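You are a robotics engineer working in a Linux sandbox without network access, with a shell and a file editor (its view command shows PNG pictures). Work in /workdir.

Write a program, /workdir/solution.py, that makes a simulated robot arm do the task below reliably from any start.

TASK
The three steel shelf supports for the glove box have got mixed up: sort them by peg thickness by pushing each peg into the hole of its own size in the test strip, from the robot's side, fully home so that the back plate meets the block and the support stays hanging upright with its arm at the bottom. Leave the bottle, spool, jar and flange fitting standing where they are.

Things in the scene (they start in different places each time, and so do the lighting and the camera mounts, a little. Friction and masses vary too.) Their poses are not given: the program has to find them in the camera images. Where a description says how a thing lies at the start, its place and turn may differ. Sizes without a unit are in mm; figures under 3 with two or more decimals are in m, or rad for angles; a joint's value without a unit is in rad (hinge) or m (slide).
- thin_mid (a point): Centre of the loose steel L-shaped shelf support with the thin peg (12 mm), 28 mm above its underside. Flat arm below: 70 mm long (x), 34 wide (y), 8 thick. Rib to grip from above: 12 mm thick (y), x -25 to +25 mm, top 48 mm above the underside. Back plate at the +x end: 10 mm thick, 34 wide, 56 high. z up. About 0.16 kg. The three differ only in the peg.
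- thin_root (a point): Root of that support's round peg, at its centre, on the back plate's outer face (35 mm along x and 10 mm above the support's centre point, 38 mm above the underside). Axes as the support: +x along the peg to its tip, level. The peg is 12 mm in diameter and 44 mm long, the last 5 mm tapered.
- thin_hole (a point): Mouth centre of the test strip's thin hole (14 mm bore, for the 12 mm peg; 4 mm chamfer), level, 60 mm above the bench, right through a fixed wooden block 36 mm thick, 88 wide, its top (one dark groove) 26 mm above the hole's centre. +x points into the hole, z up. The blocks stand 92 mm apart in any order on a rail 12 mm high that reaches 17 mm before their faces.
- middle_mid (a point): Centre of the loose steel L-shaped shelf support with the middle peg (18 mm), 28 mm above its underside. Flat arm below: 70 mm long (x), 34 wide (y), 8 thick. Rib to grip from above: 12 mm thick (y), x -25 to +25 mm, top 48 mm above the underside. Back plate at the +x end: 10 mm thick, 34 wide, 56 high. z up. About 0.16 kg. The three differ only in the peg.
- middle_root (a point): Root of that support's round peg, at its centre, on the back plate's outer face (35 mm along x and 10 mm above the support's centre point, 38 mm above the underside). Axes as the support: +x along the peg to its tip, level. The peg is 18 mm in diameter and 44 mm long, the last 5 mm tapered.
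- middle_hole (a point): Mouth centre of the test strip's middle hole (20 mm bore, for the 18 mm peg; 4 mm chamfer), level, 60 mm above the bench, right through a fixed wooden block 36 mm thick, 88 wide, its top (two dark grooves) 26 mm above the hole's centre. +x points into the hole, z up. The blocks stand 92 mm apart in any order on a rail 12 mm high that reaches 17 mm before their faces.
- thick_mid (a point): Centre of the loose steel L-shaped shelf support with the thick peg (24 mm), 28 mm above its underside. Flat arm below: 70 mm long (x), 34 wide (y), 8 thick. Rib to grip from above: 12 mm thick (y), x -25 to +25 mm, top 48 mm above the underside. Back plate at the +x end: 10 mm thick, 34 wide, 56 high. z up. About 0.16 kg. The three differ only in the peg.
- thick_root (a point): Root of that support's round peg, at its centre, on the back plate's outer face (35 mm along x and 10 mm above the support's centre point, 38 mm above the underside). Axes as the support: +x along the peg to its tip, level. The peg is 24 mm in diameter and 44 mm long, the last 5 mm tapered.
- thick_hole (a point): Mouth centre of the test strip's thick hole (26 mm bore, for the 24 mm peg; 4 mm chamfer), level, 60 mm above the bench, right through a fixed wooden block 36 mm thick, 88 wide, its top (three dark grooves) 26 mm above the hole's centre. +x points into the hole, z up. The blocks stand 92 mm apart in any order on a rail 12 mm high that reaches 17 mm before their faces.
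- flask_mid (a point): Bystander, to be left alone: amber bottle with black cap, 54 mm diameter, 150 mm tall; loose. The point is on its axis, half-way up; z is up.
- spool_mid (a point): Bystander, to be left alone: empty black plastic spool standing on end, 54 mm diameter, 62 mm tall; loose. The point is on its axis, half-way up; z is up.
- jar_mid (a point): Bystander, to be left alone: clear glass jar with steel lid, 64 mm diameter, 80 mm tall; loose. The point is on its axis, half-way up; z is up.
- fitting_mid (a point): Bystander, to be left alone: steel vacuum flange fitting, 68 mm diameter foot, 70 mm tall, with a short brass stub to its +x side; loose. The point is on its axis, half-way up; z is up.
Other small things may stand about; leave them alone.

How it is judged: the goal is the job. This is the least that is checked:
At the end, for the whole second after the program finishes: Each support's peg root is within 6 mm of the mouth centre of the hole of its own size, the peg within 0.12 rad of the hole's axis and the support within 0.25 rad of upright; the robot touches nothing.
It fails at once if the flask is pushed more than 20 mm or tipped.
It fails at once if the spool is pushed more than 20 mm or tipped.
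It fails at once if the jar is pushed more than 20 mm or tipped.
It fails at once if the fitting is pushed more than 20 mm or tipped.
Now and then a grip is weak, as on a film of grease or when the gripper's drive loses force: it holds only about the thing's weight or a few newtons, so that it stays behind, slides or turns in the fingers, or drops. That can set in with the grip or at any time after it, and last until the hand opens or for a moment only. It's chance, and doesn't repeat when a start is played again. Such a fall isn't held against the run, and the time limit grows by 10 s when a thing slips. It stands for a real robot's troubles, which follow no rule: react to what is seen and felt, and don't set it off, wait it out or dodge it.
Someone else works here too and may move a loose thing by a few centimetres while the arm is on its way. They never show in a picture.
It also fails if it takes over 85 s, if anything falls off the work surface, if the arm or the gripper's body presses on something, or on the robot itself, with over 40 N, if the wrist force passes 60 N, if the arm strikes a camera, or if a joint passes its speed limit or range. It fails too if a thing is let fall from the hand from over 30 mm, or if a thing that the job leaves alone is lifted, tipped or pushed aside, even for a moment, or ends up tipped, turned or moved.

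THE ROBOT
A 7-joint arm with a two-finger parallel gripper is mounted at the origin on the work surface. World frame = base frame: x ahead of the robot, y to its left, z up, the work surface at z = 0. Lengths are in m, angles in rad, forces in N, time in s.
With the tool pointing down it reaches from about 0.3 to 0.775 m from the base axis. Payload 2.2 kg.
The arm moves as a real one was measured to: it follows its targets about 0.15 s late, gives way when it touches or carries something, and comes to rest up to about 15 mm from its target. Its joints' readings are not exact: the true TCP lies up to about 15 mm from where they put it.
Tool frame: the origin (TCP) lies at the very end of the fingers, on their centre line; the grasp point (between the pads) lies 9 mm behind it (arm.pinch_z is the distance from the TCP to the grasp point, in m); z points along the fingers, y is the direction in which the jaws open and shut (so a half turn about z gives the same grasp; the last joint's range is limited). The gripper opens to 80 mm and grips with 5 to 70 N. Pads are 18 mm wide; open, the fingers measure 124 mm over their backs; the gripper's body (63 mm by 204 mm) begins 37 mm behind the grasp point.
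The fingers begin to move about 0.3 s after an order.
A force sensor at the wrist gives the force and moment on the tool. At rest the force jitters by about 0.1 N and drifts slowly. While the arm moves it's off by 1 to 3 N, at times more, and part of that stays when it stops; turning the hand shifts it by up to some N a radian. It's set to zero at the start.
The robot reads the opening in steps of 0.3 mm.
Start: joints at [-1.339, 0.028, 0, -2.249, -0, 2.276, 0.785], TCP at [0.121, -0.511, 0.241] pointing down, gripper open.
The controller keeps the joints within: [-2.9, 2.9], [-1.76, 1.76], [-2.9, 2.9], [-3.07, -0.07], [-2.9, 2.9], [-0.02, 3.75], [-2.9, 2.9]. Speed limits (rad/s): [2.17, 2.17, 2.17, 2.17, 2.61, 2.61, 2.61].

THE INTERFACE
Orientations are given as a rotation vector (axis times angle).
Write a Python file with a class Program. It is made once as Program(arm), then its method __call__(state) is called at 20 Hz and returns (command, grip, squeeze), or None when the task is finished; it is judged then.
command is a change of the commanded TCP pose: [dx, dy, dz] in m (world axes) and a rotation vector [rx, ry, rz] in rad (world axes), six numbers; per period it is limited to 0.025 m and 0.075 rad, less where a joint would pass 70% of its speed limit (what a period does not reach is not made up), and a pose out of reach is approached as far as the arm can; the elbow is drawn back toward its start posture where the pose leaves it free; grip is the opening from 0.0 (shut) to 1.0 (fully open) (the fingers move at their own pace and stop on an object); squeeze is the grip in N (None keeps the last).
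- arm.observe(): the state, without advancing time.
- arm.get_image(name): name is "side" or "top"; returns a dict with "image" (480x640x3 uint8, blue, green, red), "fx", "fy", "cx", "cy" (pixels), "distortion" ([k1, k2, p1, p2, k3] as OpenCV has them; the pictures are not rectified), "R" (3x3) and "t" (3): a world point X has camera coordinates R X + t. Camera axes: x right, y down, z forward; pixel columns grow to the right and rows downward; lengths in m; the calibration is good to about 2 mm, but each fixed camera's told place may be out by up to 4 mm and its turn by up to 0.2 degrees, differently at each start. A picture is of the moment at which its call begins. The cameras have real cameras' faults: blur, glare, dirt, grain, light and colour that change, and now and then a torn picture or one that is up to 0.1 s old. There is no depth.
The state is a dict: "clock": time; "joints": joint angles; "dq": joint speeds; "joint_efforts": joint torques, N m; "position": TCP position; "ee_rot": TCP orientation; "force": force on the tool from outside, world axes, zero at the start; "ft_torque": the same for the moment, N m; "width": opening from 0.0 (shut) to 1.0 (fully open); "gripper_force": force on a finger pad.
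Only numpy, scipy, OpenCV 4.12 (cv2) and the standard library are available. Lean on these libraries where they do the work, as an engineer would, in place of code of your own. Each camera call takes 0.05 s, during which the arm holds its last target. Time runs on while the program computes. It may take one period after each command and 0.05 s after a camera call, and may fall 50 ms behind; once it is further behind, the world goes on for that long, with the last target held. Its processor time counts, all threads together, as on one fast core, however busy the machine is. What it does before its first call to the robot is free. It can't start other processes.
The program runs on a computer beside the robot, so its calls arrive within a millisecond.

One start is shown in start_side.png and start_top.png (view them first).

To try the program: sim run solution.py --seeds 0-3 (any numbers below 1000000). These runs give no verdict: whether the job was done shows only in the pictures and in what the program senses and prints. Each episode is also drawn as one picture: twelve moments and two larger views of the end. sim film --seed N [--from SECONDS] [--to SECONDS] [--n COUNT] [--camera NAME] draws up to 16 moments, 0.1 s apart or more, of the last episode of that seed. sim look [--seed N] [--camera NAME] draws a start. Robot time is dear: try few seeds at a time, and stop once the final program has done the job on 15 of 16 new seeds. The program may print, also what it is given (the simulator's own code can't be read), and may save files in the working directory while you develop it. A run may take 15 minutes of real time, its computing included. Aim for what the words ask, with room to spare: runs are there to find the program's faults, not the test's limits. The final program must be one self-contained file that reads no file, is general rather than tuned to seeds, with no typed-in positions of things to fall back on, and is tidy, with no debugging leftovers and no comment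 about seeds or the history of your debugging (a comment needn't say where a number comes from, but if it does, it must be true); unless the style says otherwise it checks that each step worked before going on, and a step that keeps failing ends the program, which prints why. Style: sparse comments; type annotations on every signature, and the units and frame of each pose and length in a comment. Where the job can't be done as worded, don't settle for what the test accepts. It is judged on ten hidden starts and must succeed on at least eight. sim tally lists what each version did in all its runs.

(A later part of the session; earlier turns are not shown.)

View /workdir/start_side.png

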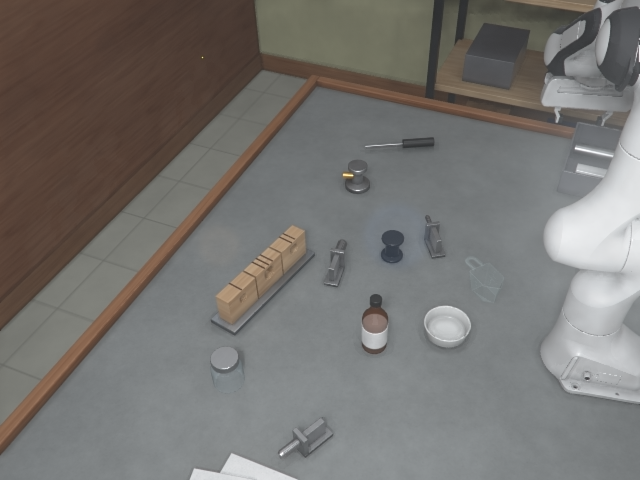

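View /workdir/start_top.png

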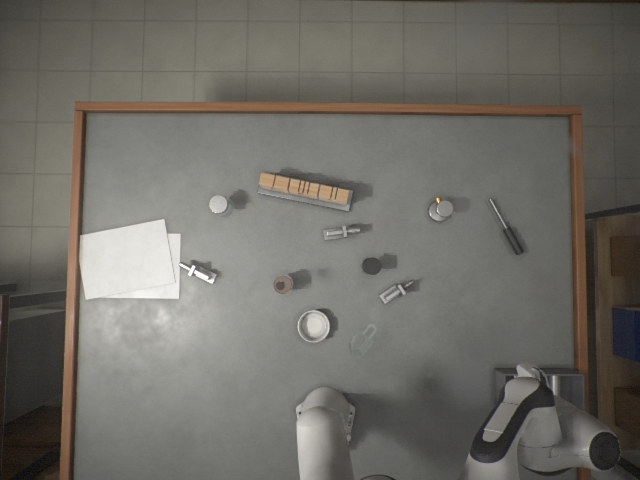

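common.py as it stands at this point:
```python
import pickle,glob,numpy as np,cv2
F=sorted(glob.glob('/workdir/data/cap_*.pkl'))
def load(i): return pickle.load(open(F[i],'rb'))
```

```bash
cd /workdir; cat > exp1.py <<'E'
import pickle, time, numpy as np
from scipy.spatial.transform import Rotation as Rot
def Rh(yaw): return Rot.from_euler('z',yaw)*Rot.from_euler('x',np.pi)
class Program:
    def __init__(s, arm):
        s.arm=arm; s.g=s.run(); s.log=[]; s.ims=[]; s.grip=1.0
    def __call__(s, st):
        s.st=st
        return next(s.g,None)
    def step(s,p,yaw):
        R=Rh(yaw); d=np.r_[p-s.p,(R*s.R.inv()).as_rotvec()]
        s.p=p.copy(); s.R=R; s.yaw=yaw
        s.log.append((s.st,p.copy(),yaw,s.grip))
        yield d,s.grip,40
    def move(s,p,yaw,T,wait=0):
        p0,y0=s.p.copy(),s.yaw; n=int(T*20); p=np.array(p)
        for i in range(1,n+1):
            u=i/n; u=u*u*(3-2*u)
            yield from s.step(p0+(p-p0)*u,y0+(yaw-y0)*u)
        for i in range(int(wait*20)): yield from s.step(p,yaw)
    def snap(s):
        s.ims.append((s.arm.observe(),{n:[s.arm.get_image(n) for _ in range(2)] for n in ('side','top')}))
    def run(s):
        s.p=s.st['position'].copy(); s.R=Rot.from_rotvec(s.st['ee_rot']); m=s.R.as_matrix(); s.yaw=np.arctan2(m[1,0],m[0,0])
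        print(s.yaw); s.snap()
        yield from s.move([.45,-.3,.2],-.6,1.5,1); s.snap()
        yield from s.move([.55,0,.2],0,1.5,1); s.snap()
        s.grip=0.15
        yield from s.move([.55,0,.2],-1.1,1.3,1); s.snap()
        s.grip=0.6
        yield from s.move([.45,.3,.2],0.4,1.8,1); s.snap()
        for d in ([.004,0,0],[.004,0,0],[-.004,0,0],[-.004,0,0],[0,.004,0],[0,.004,0],[0,-.004,0],[0,-.004,0],[0,0,.004],[0,0,-.004],[0,0,-.004]):
            yield from s.move(s.p+d,.4,.1,.6)
        s.grip=0
        yield from s.move([.36,-.42,.2],-.9,3,.3)
        yield from s.move([.36,-.42,.03],-.9,1.2,.5); s.snap()
        while s.st['force'][2]<20 and s.p[2]>-.05:
            yield from s.step(s.p+[0,0,-.0007],-.9)
        yield from s.move(s.p,-.9,.1,.5); s.snap()
        yield from s.move(s.p+[0,0,.06],-.9,1,.5)
        pickle.dump((s.log,s.ims),open('/workdir/data/e1_%d.pkl'%time.time_ns(),'wb'))
E
sim run exp1.py --seeds 0-1; cat > a1.py <<'E'
from common import *
from scipy.spatial.transform import Rotation as Rot
np.set_printoptions(precision=1,suppress=True,linewidth=200)
f=sorted(glob.glob('data/e1_*'))
log,ims=pickle.load(open(f[0],'rb'))
for i,(st,p,yaw,g) in enumerate(log):
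    if i%3: continue
    e=(Rot.from_rotvec(st['ee_rot'])*(Rot.from_euler('z',yaw)*Rot.from_euler('x',np.pi)).inv()).as_rotvec()
    print('%.2f'%st['clock'],p*1e3,(st['position']-p)*1e3,e*1e3,st['force'],st['ft_torque']*100,g,'%.1f %.1f'%(st['width']*80,st['gripper_force']))
cv2.imwrite('pics/a.png',np.vstack([np.hstack([im[1][n][0]['image'] for im in ims[1:4]]) for n in ('side','top')]+[np.hstack([ims[4][1]['side'][0]['image'],ims[4][1]['top'][0]['image'],ims[6][1]['side'][0]['image']])]))
E
python3 a1.py
```

View /workdir/pics/a.png

```text
seed 0: ran (30.5 s)
  peaks (forces smoothed over 0.04 s; joint_speed as a share of its limit): {'wrist_N': 22.99, 'joint_speed': 0.47}
  printed:
    -1.3390085330873553
seed 1: ran (30.5 s)
  peaks (forces smoothed over 0.04 s; joint_speed as a share of its limit): {'wrist_N': 22.98, 'joint_speed': 0.47}
  printed:
    -1.3389988694187507
seed 0 drawn, picture: /workdir/pics/film_18_0.png
seed 1 drawn, picture: /workdir/pics/film_18_1.png
2 run
0.00 [ 121.7 -510.2  239.4] [-1.1 -0.7  0.1] [ 3.   0.7 -2.4] [0. 0. 0.] [-0.4 -0.2 -0.6] 1.0 80.1 0.0
0.35 [ 136.6 -500.6  237.6] [-16.  -10.2   1.9] [  3.    0.8 -35.8] [-0.2  0.1  0.1] [-1.4  1.6 -0.7] 1.0 80.1 0.0
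0.50 [ 166.  -481.8  234.1] [-38.3 -26.1   4.2] [  5.9   1.4 -87.4] [-1.9 -0.7  0.7] [-8.8 18.4 -0.8] 1.0 80.1 0.0
0.65 [ 206.  -456.2  229.3] [-50.4 -37.3   3. ] [  19.4    6.  -118.2] [-1.5  0.3 -0. ] [-10.3  13.   -0.3] 1.0 80.1 0.0
0.80 [ 252.6 -426.4  223.7] [-55.8 -42.7   3. ] [  26.9   11.6 -131.3] [-1.2 -0.3 -0.8] [-10.3   4.8  -0.1] 1.0 80.1 0.0
0.95 [ 301.7 -394.9  217.8] [-58.8 -43.4   4.7] [  24.2   14.9 -138.2] [-1.2 -1.2 -0.8] [-5.2  3.8 -0.6] 1.0 80.1 0.0
1.10 [ 349.6 -364.3  212. ] [-58.3 -39.8   6.2] [  18.5   15.  -137.1] [-0.1 -0.3 -0.5] [-4.  -0.5  0.5] 1.0 80.1 0.0
1.25 [ 392.2 -337.   206.9] [-54.8 -31.7   9.1] [  11.6    9.9 -125.6] [-0.2  0.1  0.4] [-1.9 -3.5  0.9] 1.0 80.1 0.0
1.40 [ 425.6 -315.6  202.9] [-47.6 -20.1   8.5] [   9.8    0.8 -103.3] [-0.2  2.  -0.6] [ 7.6  0.4 -0.4] 1.0 80.1 0.0
1.55 [ 445.8 -302.7  200.5] [-33.3  -9.6   7.1] [ 10.5  -3.7 -66.4] [-0.   1.2  0.3] [ 5.7 -3.3  0.4] 1.0 80.1 0.0
1.70 [ 450. -300.  200.] [-12.9   1.2   3.5] [ 11.5  -4.6 -17.7] [ 0.4  0.6 -0.2] [ 4.8 -6.5 -0.9] 1.0 80.1 0.0
1.85 [ 450. -300.  200.] [-2.2  5.3  0.1] [13.3 -4.2  5.4] [ 0.6  0.5 -0.4] [ 4.2 -5.4  0.6] 1.0 80.1 0.0
2.00 [ 450. -300.  200.] [-2.6  2.5 -0.6] [12.6 -3.4  1.9] [-0.5 -0.2  0. ] [-3.8  5.  -1.4] 1.0 80.1 0.0
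2.15 [ 450. -300.  200.] [-3.   1.4 -0.5] [11.  -2.7  0.2] [-0.6  0.1 -0.3] [-1.1  3.4  0.8] 1.0 80.1 0.0
2.30 [ 450. -300.  200.] [-2.6  1.9 -0.7] [ 9.7 -1.5  1.9] [-0.5  0.3 -0.1] [1.9 2.7 0.1] 1.0 80.1 0.0
2.45 [ 450. -300.  200.] [-2.6  1.7 -0.8] [ 8.3 -0.4  2. ] [-0.6  0.2 -0.2] [1.  3.  0.3] 1.0 80.1 0.0
2.60 [ 450. -300.  200.] [-2.8  1.3 -0.8] [7.  0.6 1.7] [-0.5 -0.  -0.1] [0.3 4.2 1.2] 1.0 80.1 0.0
2.95 [ 451.3 -296.2  200. ] [-4.  -2.6 -1. ] [ 4.8  2.2 -5.4] [-0.4  0.1 -0.1] [1.5 1.4 1.3] 1.0 80.1 0.0
3.10 [ 457.4 -277.8  200. ] [ -9.4 -20.   -1. ] [  4.5   2.4 -40. ] [-0.6 -0.4  0.1] [-9.7  7.8 -1.2] 1.0 80.1 0.0
3.25 [ 467.5 -247.4  200. ] [-12.6 -39.6  -1. ] [  4.5   2.7 -76.9] [-0.8 -1.3  0.4] [-10.1   5.9   0.4] 1.0 80.1 0.0
3.40 [ 480.5 -208.6  200. ] [-12.3 -51.8  -2.9] [  7.1   6.7 -99.5] [-1.1 -1.6  0.5] [-10.3   4.1   1.6] 1.0 80.1 0.0
3.55 [ 495. -165.  200.] [-12.6 -56.5  -4.5] [  10.2   12.4 -109.9] [ 0.  -1.5 -1.2] [-4.5  0.8  0.7] 1.0 80.1 0.0
3.70 [ 509.9 -120.2  200. ] [-13.7 -56.9  -3.4] [   9.8   13.8 -112. ] [-0.6 -1.   0.4] [-4.3  1.1  0.2] 1.0 80.1 0.0
3.85 [524.1 -77.8 200. ] [-14.5 -52.8  -1.9] [  10.    12.4 -106.8] [ 0.6 -0.4  0.3] [0.3 0.9 1.5] 1.0 80.1 0.0
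4.00 [536.2 -41.4 200. ] [-16.9 -44.   -1.4] [ 11.6  11.7 -94.4] [-1.3  0.6 -0.6] [2.5 0.7 1. ] 1.0 80.1 0.0
4.15 [545.1 -14.6 200. ] [-17.5 -31.8   1.5] [ 12.    5.1 -72.8] [-0.4 -0.6 -0.3] [6.2 3.6 0.8] 1.0 80.1 0.0
4.30 [549.7  -1.  200. ] [-13.2 -16.4   3.4] [ 10.9  -2.6 -38.6] [-0.3  0.2  0.6] [6.7 2.9 1.2] 1.0 80.1 0.0
4.45 [550.   0. 200.] [-6.7 -0.1  2.1] [11.7 -4.7 -2.9] [-0.1  1.  -0.5] [7. 1. 2.] 1.0 80.1 0.0
4.60 [550.   0. 200.] [-3.8  3.1  0.3] [12.5 -3.9  4.6] [-0.4  0.3 -0.2] [3.2 1.6 1.3] 1.0 80.1 0.0
4.75 [550.   0. 200.] [-3.2 -0.1 -0.1] [10.4 -3.6 -0.6] [-0.7 -0.8  0.1] [-4.9  3.5 -0.3] 1.0 80.1 0.0
4.90 [550.   0. 200.] [-3.  -0.1 -0.2] [ 8.1 -3.6 -0. ] [-0.6 -0.3 -0. ] [-0.9  4.4 -0.2] 1.0 80.1 0.0
5.05 [550.   0. 200.] [-2.8  0.3 -0.4] [ 5.7 -3.4  1.2] [-0.8 -0.2 -0.1] [-0.2  3.  -0.2] 1.0 80.1 0.0
5.20 [550.   0. 200.] [-2.7 -0.2 -0.6] [ 3.4 -3.2  0.9] [-0.8 -0.4 -0.1] [-1.8  5.4  0.2] 1.0 80.1 0.0
5.35 [550.   0. 200.] [-2.6 -0.5 -0.7] [ 1.2 -3.1  0.8] [-0.6 -0.1  0.2] [0.3 3.6 1.7] 1.0 80.1 0.0
5.70 [550.   0. 200.] [-2.4 -0.6 -0.9] [-1.9 -2.9 42. ] [-0.7 -0.1  0. ] [3.1 3.5 0.6] 0.15 80.1 0.0
5.85 [550.   0. 200.] [-2.3 -1.6 -0.9] [ -3.4  -2.6 144.2] [-0.5 -0.3 -0.1] [0.2 4.7 1.9] 0.15 80.1 0.0
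6.00 [550.   0. 200.] [-2.2 -2.5 -1.1] [ -6.1  -2.  235. ] [-0.1  0.1  0.4] [1.9 4.6 2.5] 0.15 73.8 0.0
6.15 [550.   0. 200.] [-2.1 -2.2 -1.3] [ -9.3  -1.1 293.7] [-0.8  0.1  0.3] [3.4 2.6 2.6] 0.15 59.5 0.0
6.30 [550.   0. 200.] [-2.  -2.1 -1.5] [-11.7  -0.3 319.6] [-1.2 -0.7  0.1] [ 4.5  2.6 -0.6] 0.15 44.5 0.0
6.45 [550.   0. 200.] [-1.9 -2.3 -1.6] [-13.1   0.2 312.8] [-0.5  0.3 -0.2] [4.  1.9 1.3] 0.15 29.6 0.0
6.60 [550.   0. 200.] [-1.9 -2.3 -1.8] [-13.9   0.3 273.7] [-0.7 -0.3 -0.2] [ 3.6 -0.5 -0.4] 0.15 15.3 0.0
6.75 [550.   0. 200.] [-1.9 -2.2 -1.9] [-14.4   0.  202.2] [-0.3 -0.1  0.1] [ 2.8  0.7 -0.8] 0.15 12.1 0.0
6.90 [550.   0. 200.] [-1.8 -2.3 -1.9] [-14.3  -0.5 103.5] [-0.5  0.1  0.8] [ 4.4  0.3 -1.5] 0.15 12.1 0.0
7.05 [550.   0. 200.] [-1.8 -2.3 -2. ] [-13.7  -0.8  46.4] [-0.2 -0.1  0.2] [ 3.1 -0.5 -0.8] 0.15 12.1 0.0
7.20 [550.   0. 200.] [-1.8 -2.5 -2. ] [-12.7  -0.9  31.6] [-0.2  0.2 -0. ] [ 2.4 -1.6  1.7] 0.15 12.1 0.0
7.35 [550.   0. 200.] [-1.8 -2.5 -2. ] [-12.2  -0.8  28.2] [-0.   0.2  0.1] [ 3.8 -1.5  0.4] 0.15 12.1 0.0
7.50 [550.   0. 200.] [-1.8 -2.5 -2. ] [-12.1  -0.8  27.4] [-0.1  0.1 -0.1] [ 3.2 -2.7 -0.1] 0.15 12.1 0.0
7.65 [550.   0. 200.] [-1.8 -2.5 -2. ] [-12.1  -0.8  26.9] [-0.1  0.1 -0. ] [ 3.  -1.4 -0.3] 0.15 12.1 0.0
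7.80 [550.   0. 200.] [-1.8 -2.5 -2. ] [-12.2  -0.8  26.5] [ 0.   0.2 -0.1] [ 3.4 -2.1  0.4] 0.15 12.1 0.0
8.15 [549.1   2.7 200. ] [-0.9 -5.1 -2. ] [-12.4  -0.8  12.5] [-0.   0.2 -0. ] [ 3.2 -2.9 -0.5] 0.6 12.1 0.0
8.30 [544.7  15.8 200. ] [  3.5 -17.3  -2. ] [-12.3  -1.3 -51.2] [ 0.  -0.6  0. ] [-2.8 -0.6 -1. ] 0.6 12.1 0.0
8.45 [537.4  37.9 200. ] [ 10.8 -30.1  -2.1] [ -12.2   -2.  -142.5] [-0.8 -1.1  0.3] [-6.4 -2.8 -2.9] 0.6 14.3 0.0
8.60 [527.7  66.9 200. ] [ 17.8 -37.1  -3.5] [ -10.6    1.1 -211.7] [ 0.5 -1.1 -0.5] [-2.5 -5.2  0.4] 0.6 27.7 0.0
8.75 [516.4 100.8 200. ] [ 20.9 -41.4  -5.2] [  -9.2    7.8 -258.3] [ 1.1 -0.2  0.2] [-1.1 -2.1 -0.6] 0.6 42.6 0.0
8.90 [504.2 137.5 200. ] [ 21.3 -44.2  -4.4] [  -8.7   11.1 -287.3] [-0.1 -1.3 -0.3] [-1.3 -3.1 -0. ] 0.6 47.7 0.0
9.05 [491.7 174.9 200. ] [ 20.  -44.6  -3.1] [  -8.7   12.6 -299.7] [-1.3 -1.2  0.7] [ 0.6 -1.9 -0.5] 0.6 48.0 0.0
9.20 [479.7 210.9 200. ] [ 17.8 -42.7  -2.4] [  -8.    13.5 -296.2] [-0.3 -1.1 -0.6] [ 3.  -0.6 -0.1] 0.6 48.0 0.0
9.35 [468.9 243.4 200. ] [ 14.6 -38.7  -2. ] [  -5.9   14.  -277.2] [-0.1 -0.1 -0.2] [ 2.8 -1.2  0.9] 0.6 48.0 0.0
9.50 [459.9 270.4 200. ] [  8.7 -33.4  -1.7] [  -4.1   14.5 -242.5] [-1.4  0.   0.3] [5.9 2.4 1.2] 0.6 48.0 0.0
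9.65 [453.4 289.7 200. ] [  2.6 -25.8   0.2] [  -0.6   11.8 -192. ] [ 0.  -0.8  0.2] [3.2 4.4 3.3] 0.6 48.0 0.0
9.80 [450.2 299.3 200. ] [ -2.  -15.    2.4] [   2.5    6.1 -124.2] [-1.   0.2  0.5] [3.4 3.6 1.3] 0.6 48.0 0.0
9.95 [450. 300. 200.] [-5.5 -3.5  1.9] [  3.5   4.7 -53.7] [-1.2  0.4 -0.2] [6.5 4.3 3. ] 0.6 48.0 0.0
10.10 [450. 300. 200.] [-5.5 -0.3  0.7] [  3.8   6.  -26.3] [-0.6 -0.1  0. ] [2.8 4.1 2.6] 0.6 48.0 0.0
10.25 [450. 300. 200.] [-4.  -1.9  0.4] [  2.7   5.6 -20.4] [-0.9 -0.6  0.2] [-4.6  1.2  1.1] 0.6 48.0 0.0
10.40 [450. 300. 200.] [-3.8 -1.9  0.4] [  1.4   4.6 -18.2] [-0.7 -0.4  0.1] [-1.9  0.8 -0.3] 0.6 48.0 0.0
10.55 [450. 300. 200.] [-3.9 -1.6  0.3] [  0.    3.8 -17. ] [-0.6 -0.3  0. ] [0.3 3.5 0.7] 0.6 48.0 0.0
10.70 [450. 300. 200.] [-3.7 -1.8  0.2] [ -1.3   3.  -16.3] [-0.5 -0.5  0.1] [2.1 2.5 1. ] 0.6 48.0 0.0
10.85 [450. 300. 200.] [-3.5 -2.   0.1] [ -2.6   2.3 -15.7] [-0.8 -0.5  0. ] [ 1.2  3.4 -0.3] 0.6 48.0 0.0
11.20 [454. 300. 200.] [-7.3 -2.   0. ] [ -4.3   1.1 -14.6] [-1.  -0.2 -0.2] [3.5 5.4 1.4] 0.6 48.0 0.0
11.35 [454. 300. 200.] [-4.7 -2.6  1.1] [ -3.2  -1.7 -14.9] [-0.9 -0.5  0.2] [0.2 4.8 0. ] 0.6 48.0 0.0
11.50 [454. 300. 200.] [-3.  -3.   0.9] [ -3.4  -2.5 -14.7] [-0.6 -0.5 -0.4] [-0.6  3.3  0.1] 0.6 48.0 0.0
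11.65 [454. 300. 200.] [-3.3 -2.5  0.3] [ -4.7  -2.3 -13.4] [-0.7 -0.3  0.2] [1.9 5.6 1.4] 0.6 48.0 0.0
11.80 [456. 300. 200.] [-5.2 -2.4  0.3] [ -5.6  -3.  -13.1] [-0.6 -0.4  0.1] [1.  2.8 0.1] 0.6 48.0 0.0
11.95 [458. 300. 200.] [-6.6 -2.7  0.5] [ -6.2  -4.1 -12.9] [-0.6 -0.6 -0.3] [ 1.8  7.6 -0.9] 0.6 48.0 0.0
12.10 [458. 300. 200.] [-3.3 -3.1  1.1] [ -5.3  -6.8 -13. ] [-0.5 -0.5 -0. ] [-0.9  3.5 -0.8] 0.6 48.0 0.0
12.25 [458. 300. 200.] [-2.5 -3.   0.4] [ -6.1  -6.4 -12.5] [-0.6 -0.2 -0.1] [0.3 3.9 1.2] 0.6 48.0 0.0
12.40 [458. 300. 200.] [-2.7 -2.6  0.1] [ -7.   -6.6 -11.5] [-0.9 -0.2 -0. ] [3.8 5.8 1.4] 0.6 48.0 0.0
12.55 [454. 300. 200.] [ 1.5 -2.6  0.2] [ -7.7  -7.2 -11.4] [-0.7 -0.3  0.1] [2.  5.4 0.8] 0.6 48.0 0.0
12.70 [454. 300. 200.] [ 1.1 -2.1  0.2] [-8.4 -7.6 -9.9] [-0.7 -0.8  0. ] [0.9 6.1 1.1] 0.6 48.0 0.0
12.85 [454. 300. 200.] [ 0.2 -0.7  0.1] [-9.  -7.9 -6.7] [-0.8 -0.3  0. ] [1.7 5.1 0.2] 0.6 48.0 0.0
13.00 [454. 300. 200.] [ 0.4 -1.1  0.1] [-9.8 -8.3 -7.2] [-0.5 -0.7  0.1] [1.  4.5 1.2] 0.6 48.0 0.0
13.15 [454. 300. 200.] [ 0.6 -1.4  0. ] [-10.4  -8.7  -7.7] [-0.4 -0.5  0. ] [1.3 4.3 1.6] 0.6 48.0 0.0
13.30 [450. 300. 200.] [ 4.5 -1.3 -0. ] [-11.   -9.   -7.4] [-0.5 -0.7 -0.1] [0.2 5.1 0.2] 0.6 48.0 0.0
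13.45 [450. 300. 200.] [ 3.4 -0.1 -0.3] [-11.4  -8.4  -4.8] [-0.9 -0.1  0.4] [3.3 6.3 2.5] 0.6 48.0 0.0
13.60 [450. 300. 200.] [ 2.6  0.5 -0.6] [-12.   -7.9  -3.4] [-0.8 -0.3 -0.1] [0.3 6.  0.7] 0.6 48.0 0.0
13.75 [450. 300. 200.] [ 2.9  0.  -0.7] [-12.3  -8.   -4.7] [-0.7 -0.5  0. ] [0.3 4.  0.1] 0.6 48.0 0.0
13.90 [450. 302. 200.] [ 2.9 -2.  -0.7] [-12.4  -8.   -5.3] [-0.7 -0.5  0.1] [1.  3.5 1.2] 0.6 48.0 0.0
14.05 [450. 304. 200.] [ 2.6 -3.6 -0.7] [-12.3  -7.9  -4.9] [-0.6 -0.5 -0. ] [0.1 3.7 0.7] 0.6 48.0 0.0
14.20 [450. 304. 200.] [ 0.9 -1.  -0.7] [-11.7  -7.5  -0.4] [-0.8 -0.2  0. ] [3.4 7.8 2. ] 0.6 48.0 0.0
14.35 [450. 304. 200.] [ 0.8 -0.8 -0.8] [-12.   -7.7  -0. ] [-0.7 -0.4  0.1] [ 2.3  4.9 -0.3] 0.6 48.0 0.0
14.50 [450. 304. 200.] [ 1.2 -1.4 -0.8] [-12.3  -7.7  -1.6] [-0.6 -0.5  0.1] [0.3 4.7 1.7] 0.6 48.0 0.0
14.65 [450. 308. 200.] [ 1.1 -5.3 -0.8] [-12.3  -7.7  -1.8] [-0.7 -0.6  0. ] [1.9 4.9 1.9] 0.6 48.0 0.0
14.80 [450. 308. 200.] [ 0.3 -4.1 -0.8] [-11.9  -7.4   0.1] [-0.6 -0.7  0.2] [-0.3  4.3  2.1] 0.6 48.0 0.0
14.95 [450. 308. 200.] [-1.2 -2.  -0.8] [-11.6  -7.2   4. ] [-0.9 -0.4 -0.1] [4.1 5.7 0.9] 0.6 48.0 0.0
15.10 [450. 308. 200.] [-0.9 -2.4 -0.8] [-11.9  -7.4   3.1] [-0.7 -0.3  0.2] [ 0.8  4.1 -0.7] 0.6 48.0 0.0
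15.25 [450. 308. 200.] [-0.6 -2.8 -0.9] [-12.   -7.4   2. ] [-0.7 -0.5  0.2] [1.8 4.5 0.3] 0.6 48.0 0.0
15.40 [450. 304. 200.] [-0.7  1.4 -0.9] [-12.   -7.4   2. ] [-0.9 -0.4  0. ] [ 3.7  6.8 -0.2] 0.6 48.0 0.0
15.55 [450. 304. 200.] [ 0.6 -0.6 -0.9] [-12.7  -7.7  -2.2] [-0.7 -1.  -0.2] [-0.1  4.9  0.6] 0.6 48.0 0.0
15.70 [450. 304. 200.] [ 1.4 -1.8 -0.9] [-12.9  -7.9  -4.9] [-0.5 -0.5  0. ] [1.4 4.  1.7] 0.6 48.0 0.0
15.85 [450. 304. 200.] [ 1.  -1.2 -0.9] [-12.8  -7.8  -4. ] [-0.7 -0.3 -0. ] [2.4 5.8 1.6] 0.6 48.0 0.0
16.00 [450. 302. 200.] [ 0.9  0.9 -0.9] [-12.9  -7.8  -3.9] [-0.6 -0.3  0. ] [3.  5.3 0.3] 0.6 48.0 0.0
16.15 [450. 300. 200.] [ 1.3  2.4 -0.9] [-13.1  -7.9  -5.1] [-0.8 -0.1 -0.2] [ 4.1  8.5 -0.5] 0.6 48.0 0.0
16.30 [450. 300. 200.] [ 2.9 -0.1 -0.9] [-13.7  -8.2  -8.3] [-0.5 -0.9 -0.1] [-1.3  3.8  0.8] 0.6 48.0 0.0
16.45 [450. 300. 200.] [ 3.1 -0.3 -1. ] [-13.6  -8.1  -8.7] [-0.9 -0.5  0. ] [0.6 5.5 0.5] 0.6 48.0 0.0
16.60 [450. 300. 200.] [ 2.8  0.1 -1. ] [-13.5  -8.   -7.9] [-0.7 -0.4  0.1] [ 2.4  5.4 -0.3] 0.6 48.0 0.0
16.75 [450. 300. 204.] [ 2.8  0.1 -4.9] [-13.6  -8.1  -8.1] [-0.8 -0.3  0. ] [2.  5.6 0.2] 0.6 48.0 0.0
16.90 [450. 300. 204.] [ 2.9  0.  -4.8] [-13.5  -8.3  -8.4] [-0.4 -0.3 -0.1] [0.5 4.8 0.6] 0.6 48.0 0.0
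17.05 [450. 300. 204.] [ 3.   0.2 -3.9] [-12.5  -9.8  -8.6] [-0.6 -0.6  0.2] [ 1.3  4.3 -0.3] 0.6 48.0 0.0
17.20 [450. 300. 204.] [ 3.1  0.2 -3.6] [-12.2 -10.3  -8.7] [-0.6 -0.5  0. ] [2.5 4.5 1.3] 0.6 48.0 0.0
17.35 [450. 300. 204.] [ 3.1  0.2 -3.6] [-12.3 -10.3  -8.8] [-0.7 -0.5 -0. ] [3.8 5.8 0.3] 0.6 48.0 0.0
17.50 [450. 300. 200.] [3.1 0.2 0.4] [-12.3 -10.3  -8.9] [-0.8 -0.5  0. ] [1.3 7.7 2.1] 0.6 48.0 0.0
17.65 [450. 300. 200.] [2.9 0.  0.1] [-12.7  -9.7  -8.9] [-0.7 -0.4 -0.2] [2.2 5.7 1.6] 0.6 48.0 0.0
17.80 [450. 300. 200.] [ 2.6 -0.1 -0.2] [-13.2  -9.1  -8.9] [-0.8 -0.3 -0. ] [1.3 6.1 0.3] 0.6 48.0 0.0
17.95 [450. 300. 200.] [ 2.6 -0.1 -0.2] [-13.2  -9.1  -8.9] [-0.8 -0.3 -0. ] [3.3 4.5 1.2] 0.6 48.0 0.0
18.10 [450. 300. 198.] [ 2.6 -0.1  1.8] [-13.2  -9.1  -8.9] [-0.7 -0.4 -0. ] [3.1 6.5 1. ] 0.6 48.0 0.0
18.25 [450. 300. 196.] [ 2.3 -0.3  3.5] [-13.5  -8.6  -8.9] [-0.9 -0.5  0.2] [2.6 3.5 0.8] 0.6 48.0 0.0
18.40 [450. 300. 196.] [ 0.8 -1.3  1.4] [-16.3  -4.5  -8.9] [-0.7 -0.5 -0. ] [3.  5.5 1.5] 0.6 48.0 0.0
18.55 [450. 300. 196.] [ 0.7 -1.4  0.9] [-16.8  -3.8  -8.9] [-0.5 -0.4  0.3] [2.7 5.  0.6] 0.6 48.0 0.0
18.70 [450. 300. 196.] [ 0.7 -1.4  0.9] [-16.8  -3.8  -8.9] [-0.6 -0.5  0.1] [ 3.4  4.4 -0.5] 0.6 48.0 0.0
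18.85 [449.7 297.7 196. ] [1.  0.9 0.9] [-16.9  -3.7  -4.7] [-0.6 -0.5  0.2] [2.1 4.8 1.5] 0 48.0 0.0
19.00 [448.2 285.8 196.1] [ 2.7 12.2  0.7] [-17.1  -3.3  15.4] [-0.9 -0.4  0.2] [ 7.8  4.9 -0.1] 0 48.0 0.0
19.15 [445.6 265.  196.2] [ 6.2 26.2 -2. ] [-21.4   2.1  41.1] [-1.1 -0.2  0.3] [10.5  2.4  1.1] 0 45.8 0.0
19.30 [442.  236.3 196.4] [ 9.8 37.9 -5.6] [-29.2  12.3  65.5] [-1.4  0.4 -0.2] [12.   2.3 -0. ] 0 32.4 0.0
19.45 [437.6 200.7 196.6] [12.6 46.5 -5.9] [-32.9  19.2  86.6] [-1.2  1.1  0.1] [12.5  0.3  0.3] 0 17.5 0.0
19.60 [432.4 159.4 196.8] [14.2 52.6 -5.1] [-32.1  23.9 102.4] [-0.   0.6 -0.7] [11.   0.2  1.7] 0 3.2 0.0
19.75 [426.7 113.3 197. ] [14.5 57.9 -4.8] [-26.9  28.8 112. ] [-1.5 -0.3  0.4] [10.4 -0.4  1.1] 0 0.3 0.0
19.90 [420.5  63.7 197.3] [14.4 62.6 -4.7] [-16.6  33.4 115.8] [-2.3 -0.6  0.1] [ 9.2 -0.8  0.2] 0 0.3 0.0
20.05 [413.9  11.6 197.6] [14.1 65.1 -4.3] [ -9.   34.8 120.2] [-0.8 -0.9 -1.2] [ 6.9 -3.1  1. ] 0 0.3 0.0
20.20 [407.2 -42.  197.9] [13.2 66.  -3.5] [ -4.8  33.4 123.6] [-0.9 -0.4  0.5] [ 4.6 -2.6 -0.5] 0 0.3 0.0
20.35 [400.5 -95.9 198.2] [11.6 66.2 -2.4] [ -0.9  30.  125.1] [-1.1  0.1 -0.3] [ 5.4 -0.5  0.6] 0 0.3 0.0
20.50 [ 393.9 -149.2  198.5] [ 9.6 65.6 -1.3] [  2.8  24.4 124.1] [-1.4 -0.6 -0. ] [ 1.8 -3.1 -0.1] 0 0.3 0.0
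20.65 [ 387.4 -200.6  198.8] [ 4.8 65.6 -1. ] [  7.4  13.7 120.8] [-0.3 -0.6 -0.9] [ 2.   1.8 -0.1] 0 0.3 0.0
20.80 [ 381.4 -249.1  199.1] [ 0.9 64.3  3.1] [  6.4  -0.2 116.7] [-1.1 -0.7  0.5] [2.  1.3 1. ] 0 0.3 0.0
20.95 [ 375.8 -293.7  199.3] [-1.5 59.8  5.8] [ -5.4  -4.6 112.3] [-1.5 -1.   0.5] [2.3 3.6 0. ] 0 0.3 0.0
21.10 [ 370.8 -333.2  199.5] [-2.3 54.5  5.7] [-11.4  -6.2 102.2] [0.6 0.  0.3] [3.6 2.4 0.4] 0 0.3 0.0
21.25 [ 366.7 -366.7  199.7] [-2.  46.7  4.7] [-18.   -8.6  87.7] [ 1.  -0.2  0.4] [ 2.9  2.9 -0. ] 0 0.3 0.0
21.40 [ 363.4 -392.9  199.8] [-1.6 36.6  3.4] [-27.1 -11.5  69.7] [-0.3  0.8 -0.4] [ 3.2  2.6 -0. ] 0 0.3 0.0
21.55 [ 361.1 -410.8  199.9] [-2.4 24.3  2.1] [-35.  -11.7  47.9] [-1.5  0.3  0.2] [ 2.4  2.3 -0.2] 0 0.3 0.0
21.70 [ 360.1 -419.4  200. ] [-3.5 11.7  1.2] [-36.2  -7.6  23.3] [-0.8 -0.7  0.1] [ 1.5  4.5 -0.6] 0 0.3 0.0
21.85 [ 360. -420.  200.] [-3.4  0.6  0.3] [-34.5  -4.1   3.3] [ 0.3 -0.5  0.6] [1.8 4.  0. ] 0 0.3 0.0
22.00 [ 360. -420.  200.] [-2.3 -2.2 -0.9] [-31.5  -2.3   0.5] [-0.4  0.1  0.1] [4.9 1.2 0.1] 0 0.3 0.0
22.15 [ 360.  -420.   196.7] [-1.  -1.4  1.9] [-28.4  -4.4   2.3] [-0.2  0.3 -0.2] [ 7.6 -0.6 -1.4] 0 0.3 0.0
22.30 [ 360.  -420.   180.9] [-0.8 -1.2 16.9] [-25.2  -6.    2. ] [-0.2  0.4  0.4] [5.1 2.2 0.7] 0 0.3 0.0
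22.45 [ 360.  -420.   155.9] [-2.2 -0.  34.6] [-15.5   2.8   1.5] [-0.3  0.4  1.2] [ 1.6 -0.7  0.8] 0 0.3 0.0
22.60 [ 360.  -420.   125.6] [-4.1  2.6 44.1] [ 0.7 19.2 -4.2] [-1.3  0.3  1.5] [ 2.8  0.3 -0.2] 0 0.3 0.0
22.75 [ 360.  -420.    93.9] [-4.2  3.4 44.8] [ 3.9 24.9 -7.3] [-0.6  0.3  0.9] [ 3.7 -3.   0.2] 0 0.3 0.0
22.90 [ 360.  -420.    64.9] [-4.5  3.6 40.3] [ 4.3 26.9 -7.4] [-0.3  0.7  0.2] [ 0.6 -4.6  0.5] 0 0.3 0.0
23.05 [ 360.  -420.    42.6] [-5.7  4.5 31.4] [ 3.6 26.7 -7.1] [-1.2 -0.3  0.7] [ 1.8 -4.6  1. ] 0 0.3 0.0
23.20 [ 360.  -420.    30.9] [-6.7  5.4 18. ] [ 2.2 25.6 -6.7] [-1.2  0.6 -0.4] [ 3.9 -0.9  0.2] 0 0.3 0.0
23.35 [ 360. -420.   30.] [-5.9  4.3  3.1] [ 1.  24.2 -6.7] [-0.2  0.4 -0.7] [ 2.9 -1.4  0. ] 0 0.3 0.0
23.50 [ 360. -420.   30.] [-4.4  2.6 -1.5] [ 1.5 20.5 -8. ] [-0.3  0.5 -0.6] [ 2.3 -3.  -0.3] 0 0.3 0.0
23.65 [ 360. -420.   30.] [-2.8  1.4 -0.6] [ 1.8 15.2 -9.5] [-0.4 -0.2  0. ] [-0.  -4.2 -0.2] 0 0.3 0.0
23.80 [ 360.  -420.    29.3] [-2.4  1.8 -0.2] [  4.7  12.4 -10.8] [-0.1  0.2  0.1] [ 3.6 -0.9  1.7] 0 0.3 0.0
24.15 [ 360.  -420.    27.2] [-2.1  2.   1.6] [  8.2   8.9 -12.7] [-0.3  0.2  0.1] [ 2.3  0.4 -0.3] 0 0.3 0.0
24.30 [ 360.  -420.    25.1] [-1.8  2.5  3.4] [  9.8   8.1 -10.2] [-0.1  0.1 -0. ] [ 0.  -2.  -0.1] 0 0.3 0.0
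24.45 [ 360. -420.   23.] [-2.1  2.5  4.8] [11.2  7.5 -7.2] [-0.4 -0.1  0.3] [-0.7  0.3  1.5] 0 0.3 0.0
24.60 [ 360.  -420.    20.9] [-2.6  2.6  4.8] [11.7  7.3 -4. ] [-0.3  0.2  0.4] [-0.5 -1.3  0.2] 0 0.3 0.0
24.75 [ 360.  -420.    18.8] [-2.8  2.9  4.5] [11.7  7.  -0.4] [-0.6  0.  -0.1] [-0.1  0.7  0.3] 0 0.3 0.0
24.90 [ 360.  -420.    16.7] [-3.1  3.1  4.5] [11.6  6.7  3. ] [-0.4  0.2  0. ] [-1.3  1.2 -0.6] 0 0.3 0.0
25.05 [ 360.  -420.    14.6] [-3.3  3.3  4.7] [11.6  6.3  6. ] [-0.2  0.  -0. ] [ 0.3 -1.2  0.2] 0 0.3 0.0
25.20 [ 360.  -420.    12.5] [-3.6  3.4  4.8] [11.7  6.1  9. ] [-0.2  0.   0.2] [ 0.9 -0.7  0.8] 0 0.3 0.0
25.35 [ 360.  -420.    10.4] [-3.6  3.4  4.9] [11.8  5.9 11.9] [-0.7  0.1  0.2] [-0.4  0.7  0. ] 0 0.3 0.0
25.50 [ 360.  -420.     8.3] [-3.7  3.3  4.9] [12.   5.8 14.3] [-0.1  0.1  0.1] [-0.1 -0.8  0.7] 0 0.3 0.0
25.65 [ 360.  -420.     6.2] [-3.7  3.3  4.8] [12.   5.9 15. ] [-0.3  0.1  0.1] [-1.7 -0.  -0.7] 0 0.3 0.0
25.80 [ 360.  -420.     4.1] [-3.7  3.3  4.9] [11.9  6.1 15.2] [-0.5  0.1  0.1] [0.2 0.3 0.1] 0 0.3 0.0
25.95 [ 360. -420.    2.] [-3.7  3.3  4.9] [11.8  6.3 15.2] [-0.2  0.2  0.4] [-0.5  0.9 -0.3] 0 0.3 0.0
26.10 [ 360.  -420.    -0.1] [-3.7  3.2  6.4] [11.6  6.4 14.2] [-2.8  3.1  7.6] [65.8 62.8 -3.5] 0 0.3 3.5
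26.25 [ 360.  -420.    -2.2] [-3.7  3.3  8.4] [11.8  6.6 13.6] [-3.   3.5 10.3] [69.8 66.9 -3.8] 0 0.3 5.0
26.40 [ 360.  -420.    -4.3] [-3.7  3.3 10.4] [12.1  6.6 13.4] [-3.4  3.9 12.7] [80.2 77.5 -2.5] 0 0.3 6.3
26.55 [ 360.  -420.    -6.4] [-3.8  3.3 12.4] [12.3  6.7 13.2] [-3.8  4.3 15. ] [89.4 86.8 -3.4] 0 0.3 7.5
26.70 [ 360.  -420.    -8.5] [-3.8  3.3 14.5] [12.5  6.8 13.1] [-4.1  4.9 17.4] [100.6  95.9  -4.4] 0 0.3 8.6
26.85 [ 360.  -420.   -10.6] [-3.8  3.3 16.5] [12.7  6.8 12.9] [-4.6  5.3 19.6] [110.1 104.6  -5.5] 0 0.3 9.7
27.00 [ 360.  -420.   -10.6] [-3.8  3.4 16.5] [12.8  6.9 12.8] [-5.   5.8 21.6] [118.8 113.7  -5.3] 0 0.3 10.7
27.15 [ 360.  -420.   -10.6] [-3.9  3.4 16.5] [12.9  7.  12.7] [-5.   5.9 21.9] [120.4 117.6  -3.3] 0 0.3 10.9
27.30 [ 360.  -420.   -10.6] [-3.9  3.3 16.5] [12.8  7.2 12.7] [-5.   5.9 21.8] [120.5 117.5  -3.7] 0 0.3 10.9
27.45 [ 360.  -420.   -10.6] [-3.9  3.3 16.5] [12.8  7.3 12.7] [-5.   5.8 21.8] [122.6 115.6  -3.1] 0 0.3 10.9
27.80 [ 360. -420.   -7.] [-3.9  3.3 12.8] [12.8  7.3 12.6] [-5.   5.9 21.6] [120.  116.1  -3.5] 0 0.3 10.7
27.95 [ 360.  -420.     2.4] [-3.9  3.3  3.6] [12.5  7.5 12.8] [-4.1  4.7 16.9] [98.2 95.1 -4.2] 0 0.3 8.3
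28.10 [ 360.  -420.    14.9] [-3.8  3.2 -8.7] [11.9  7.5 13.2] [-2.9  3.3  7.3] [68.4 63.8 -4.6] 0 0.3 3.6
28.25 [ 360.  -420.    28.3] [ -2.4   1.5 -20.6] [ 8.3  5.4 14.4] [-0.7  0.2 -0.9] [ 3.7  2.8 -1. ] 0 0.3 0.0
28.40 [ 360. -420.   40.] [  1.8  -3.4 -23.1] [-5.7 -5.8 15.2] [-0.8  0.1  0.1] [ 7.7  4.9 -0.7] 0 0.3 0.0
28.55 [ 360.  -420.    47.7] [  5.6  -7.4 -17.2] [-17.2 -16.   15.5] [-0.3 -0.3 -0.2] [1.6 1.3 0.4] 0 0.3 0.0
28.70 [ 360.  -420.    49.4] [ 5.7 -7.4 -8.3] [-16.9 -16.9  15.4] [-0.1  0.1  0.8] [3.9 2.6 1.5] 0 0.3 0.0
28.85 [ 360.  -420.    49.4] [ 4.6 -6.2 -3.8] [-15.6 -16.3  15.4] [-0.3 -0.   0.3] [ 4.5  3.3 -0.1] 0 0.3 0.0
29.00 [ 360.  -420.    49.4] [ 3.8 -5.2 -4.2] [-14.  -14.9  15.5] [-0.1  0.1  0.1] [ 4.3  4.3 -0.9] 0 0.3 0.0
29.15 [ 360.  -420.    49.4] [ 3.6 -5.  -4.3] [-13.6 -14.6  15.6] [-0.2  0.   0. ] [2.5 2.9 0.2] 0 0.3 0.0
```

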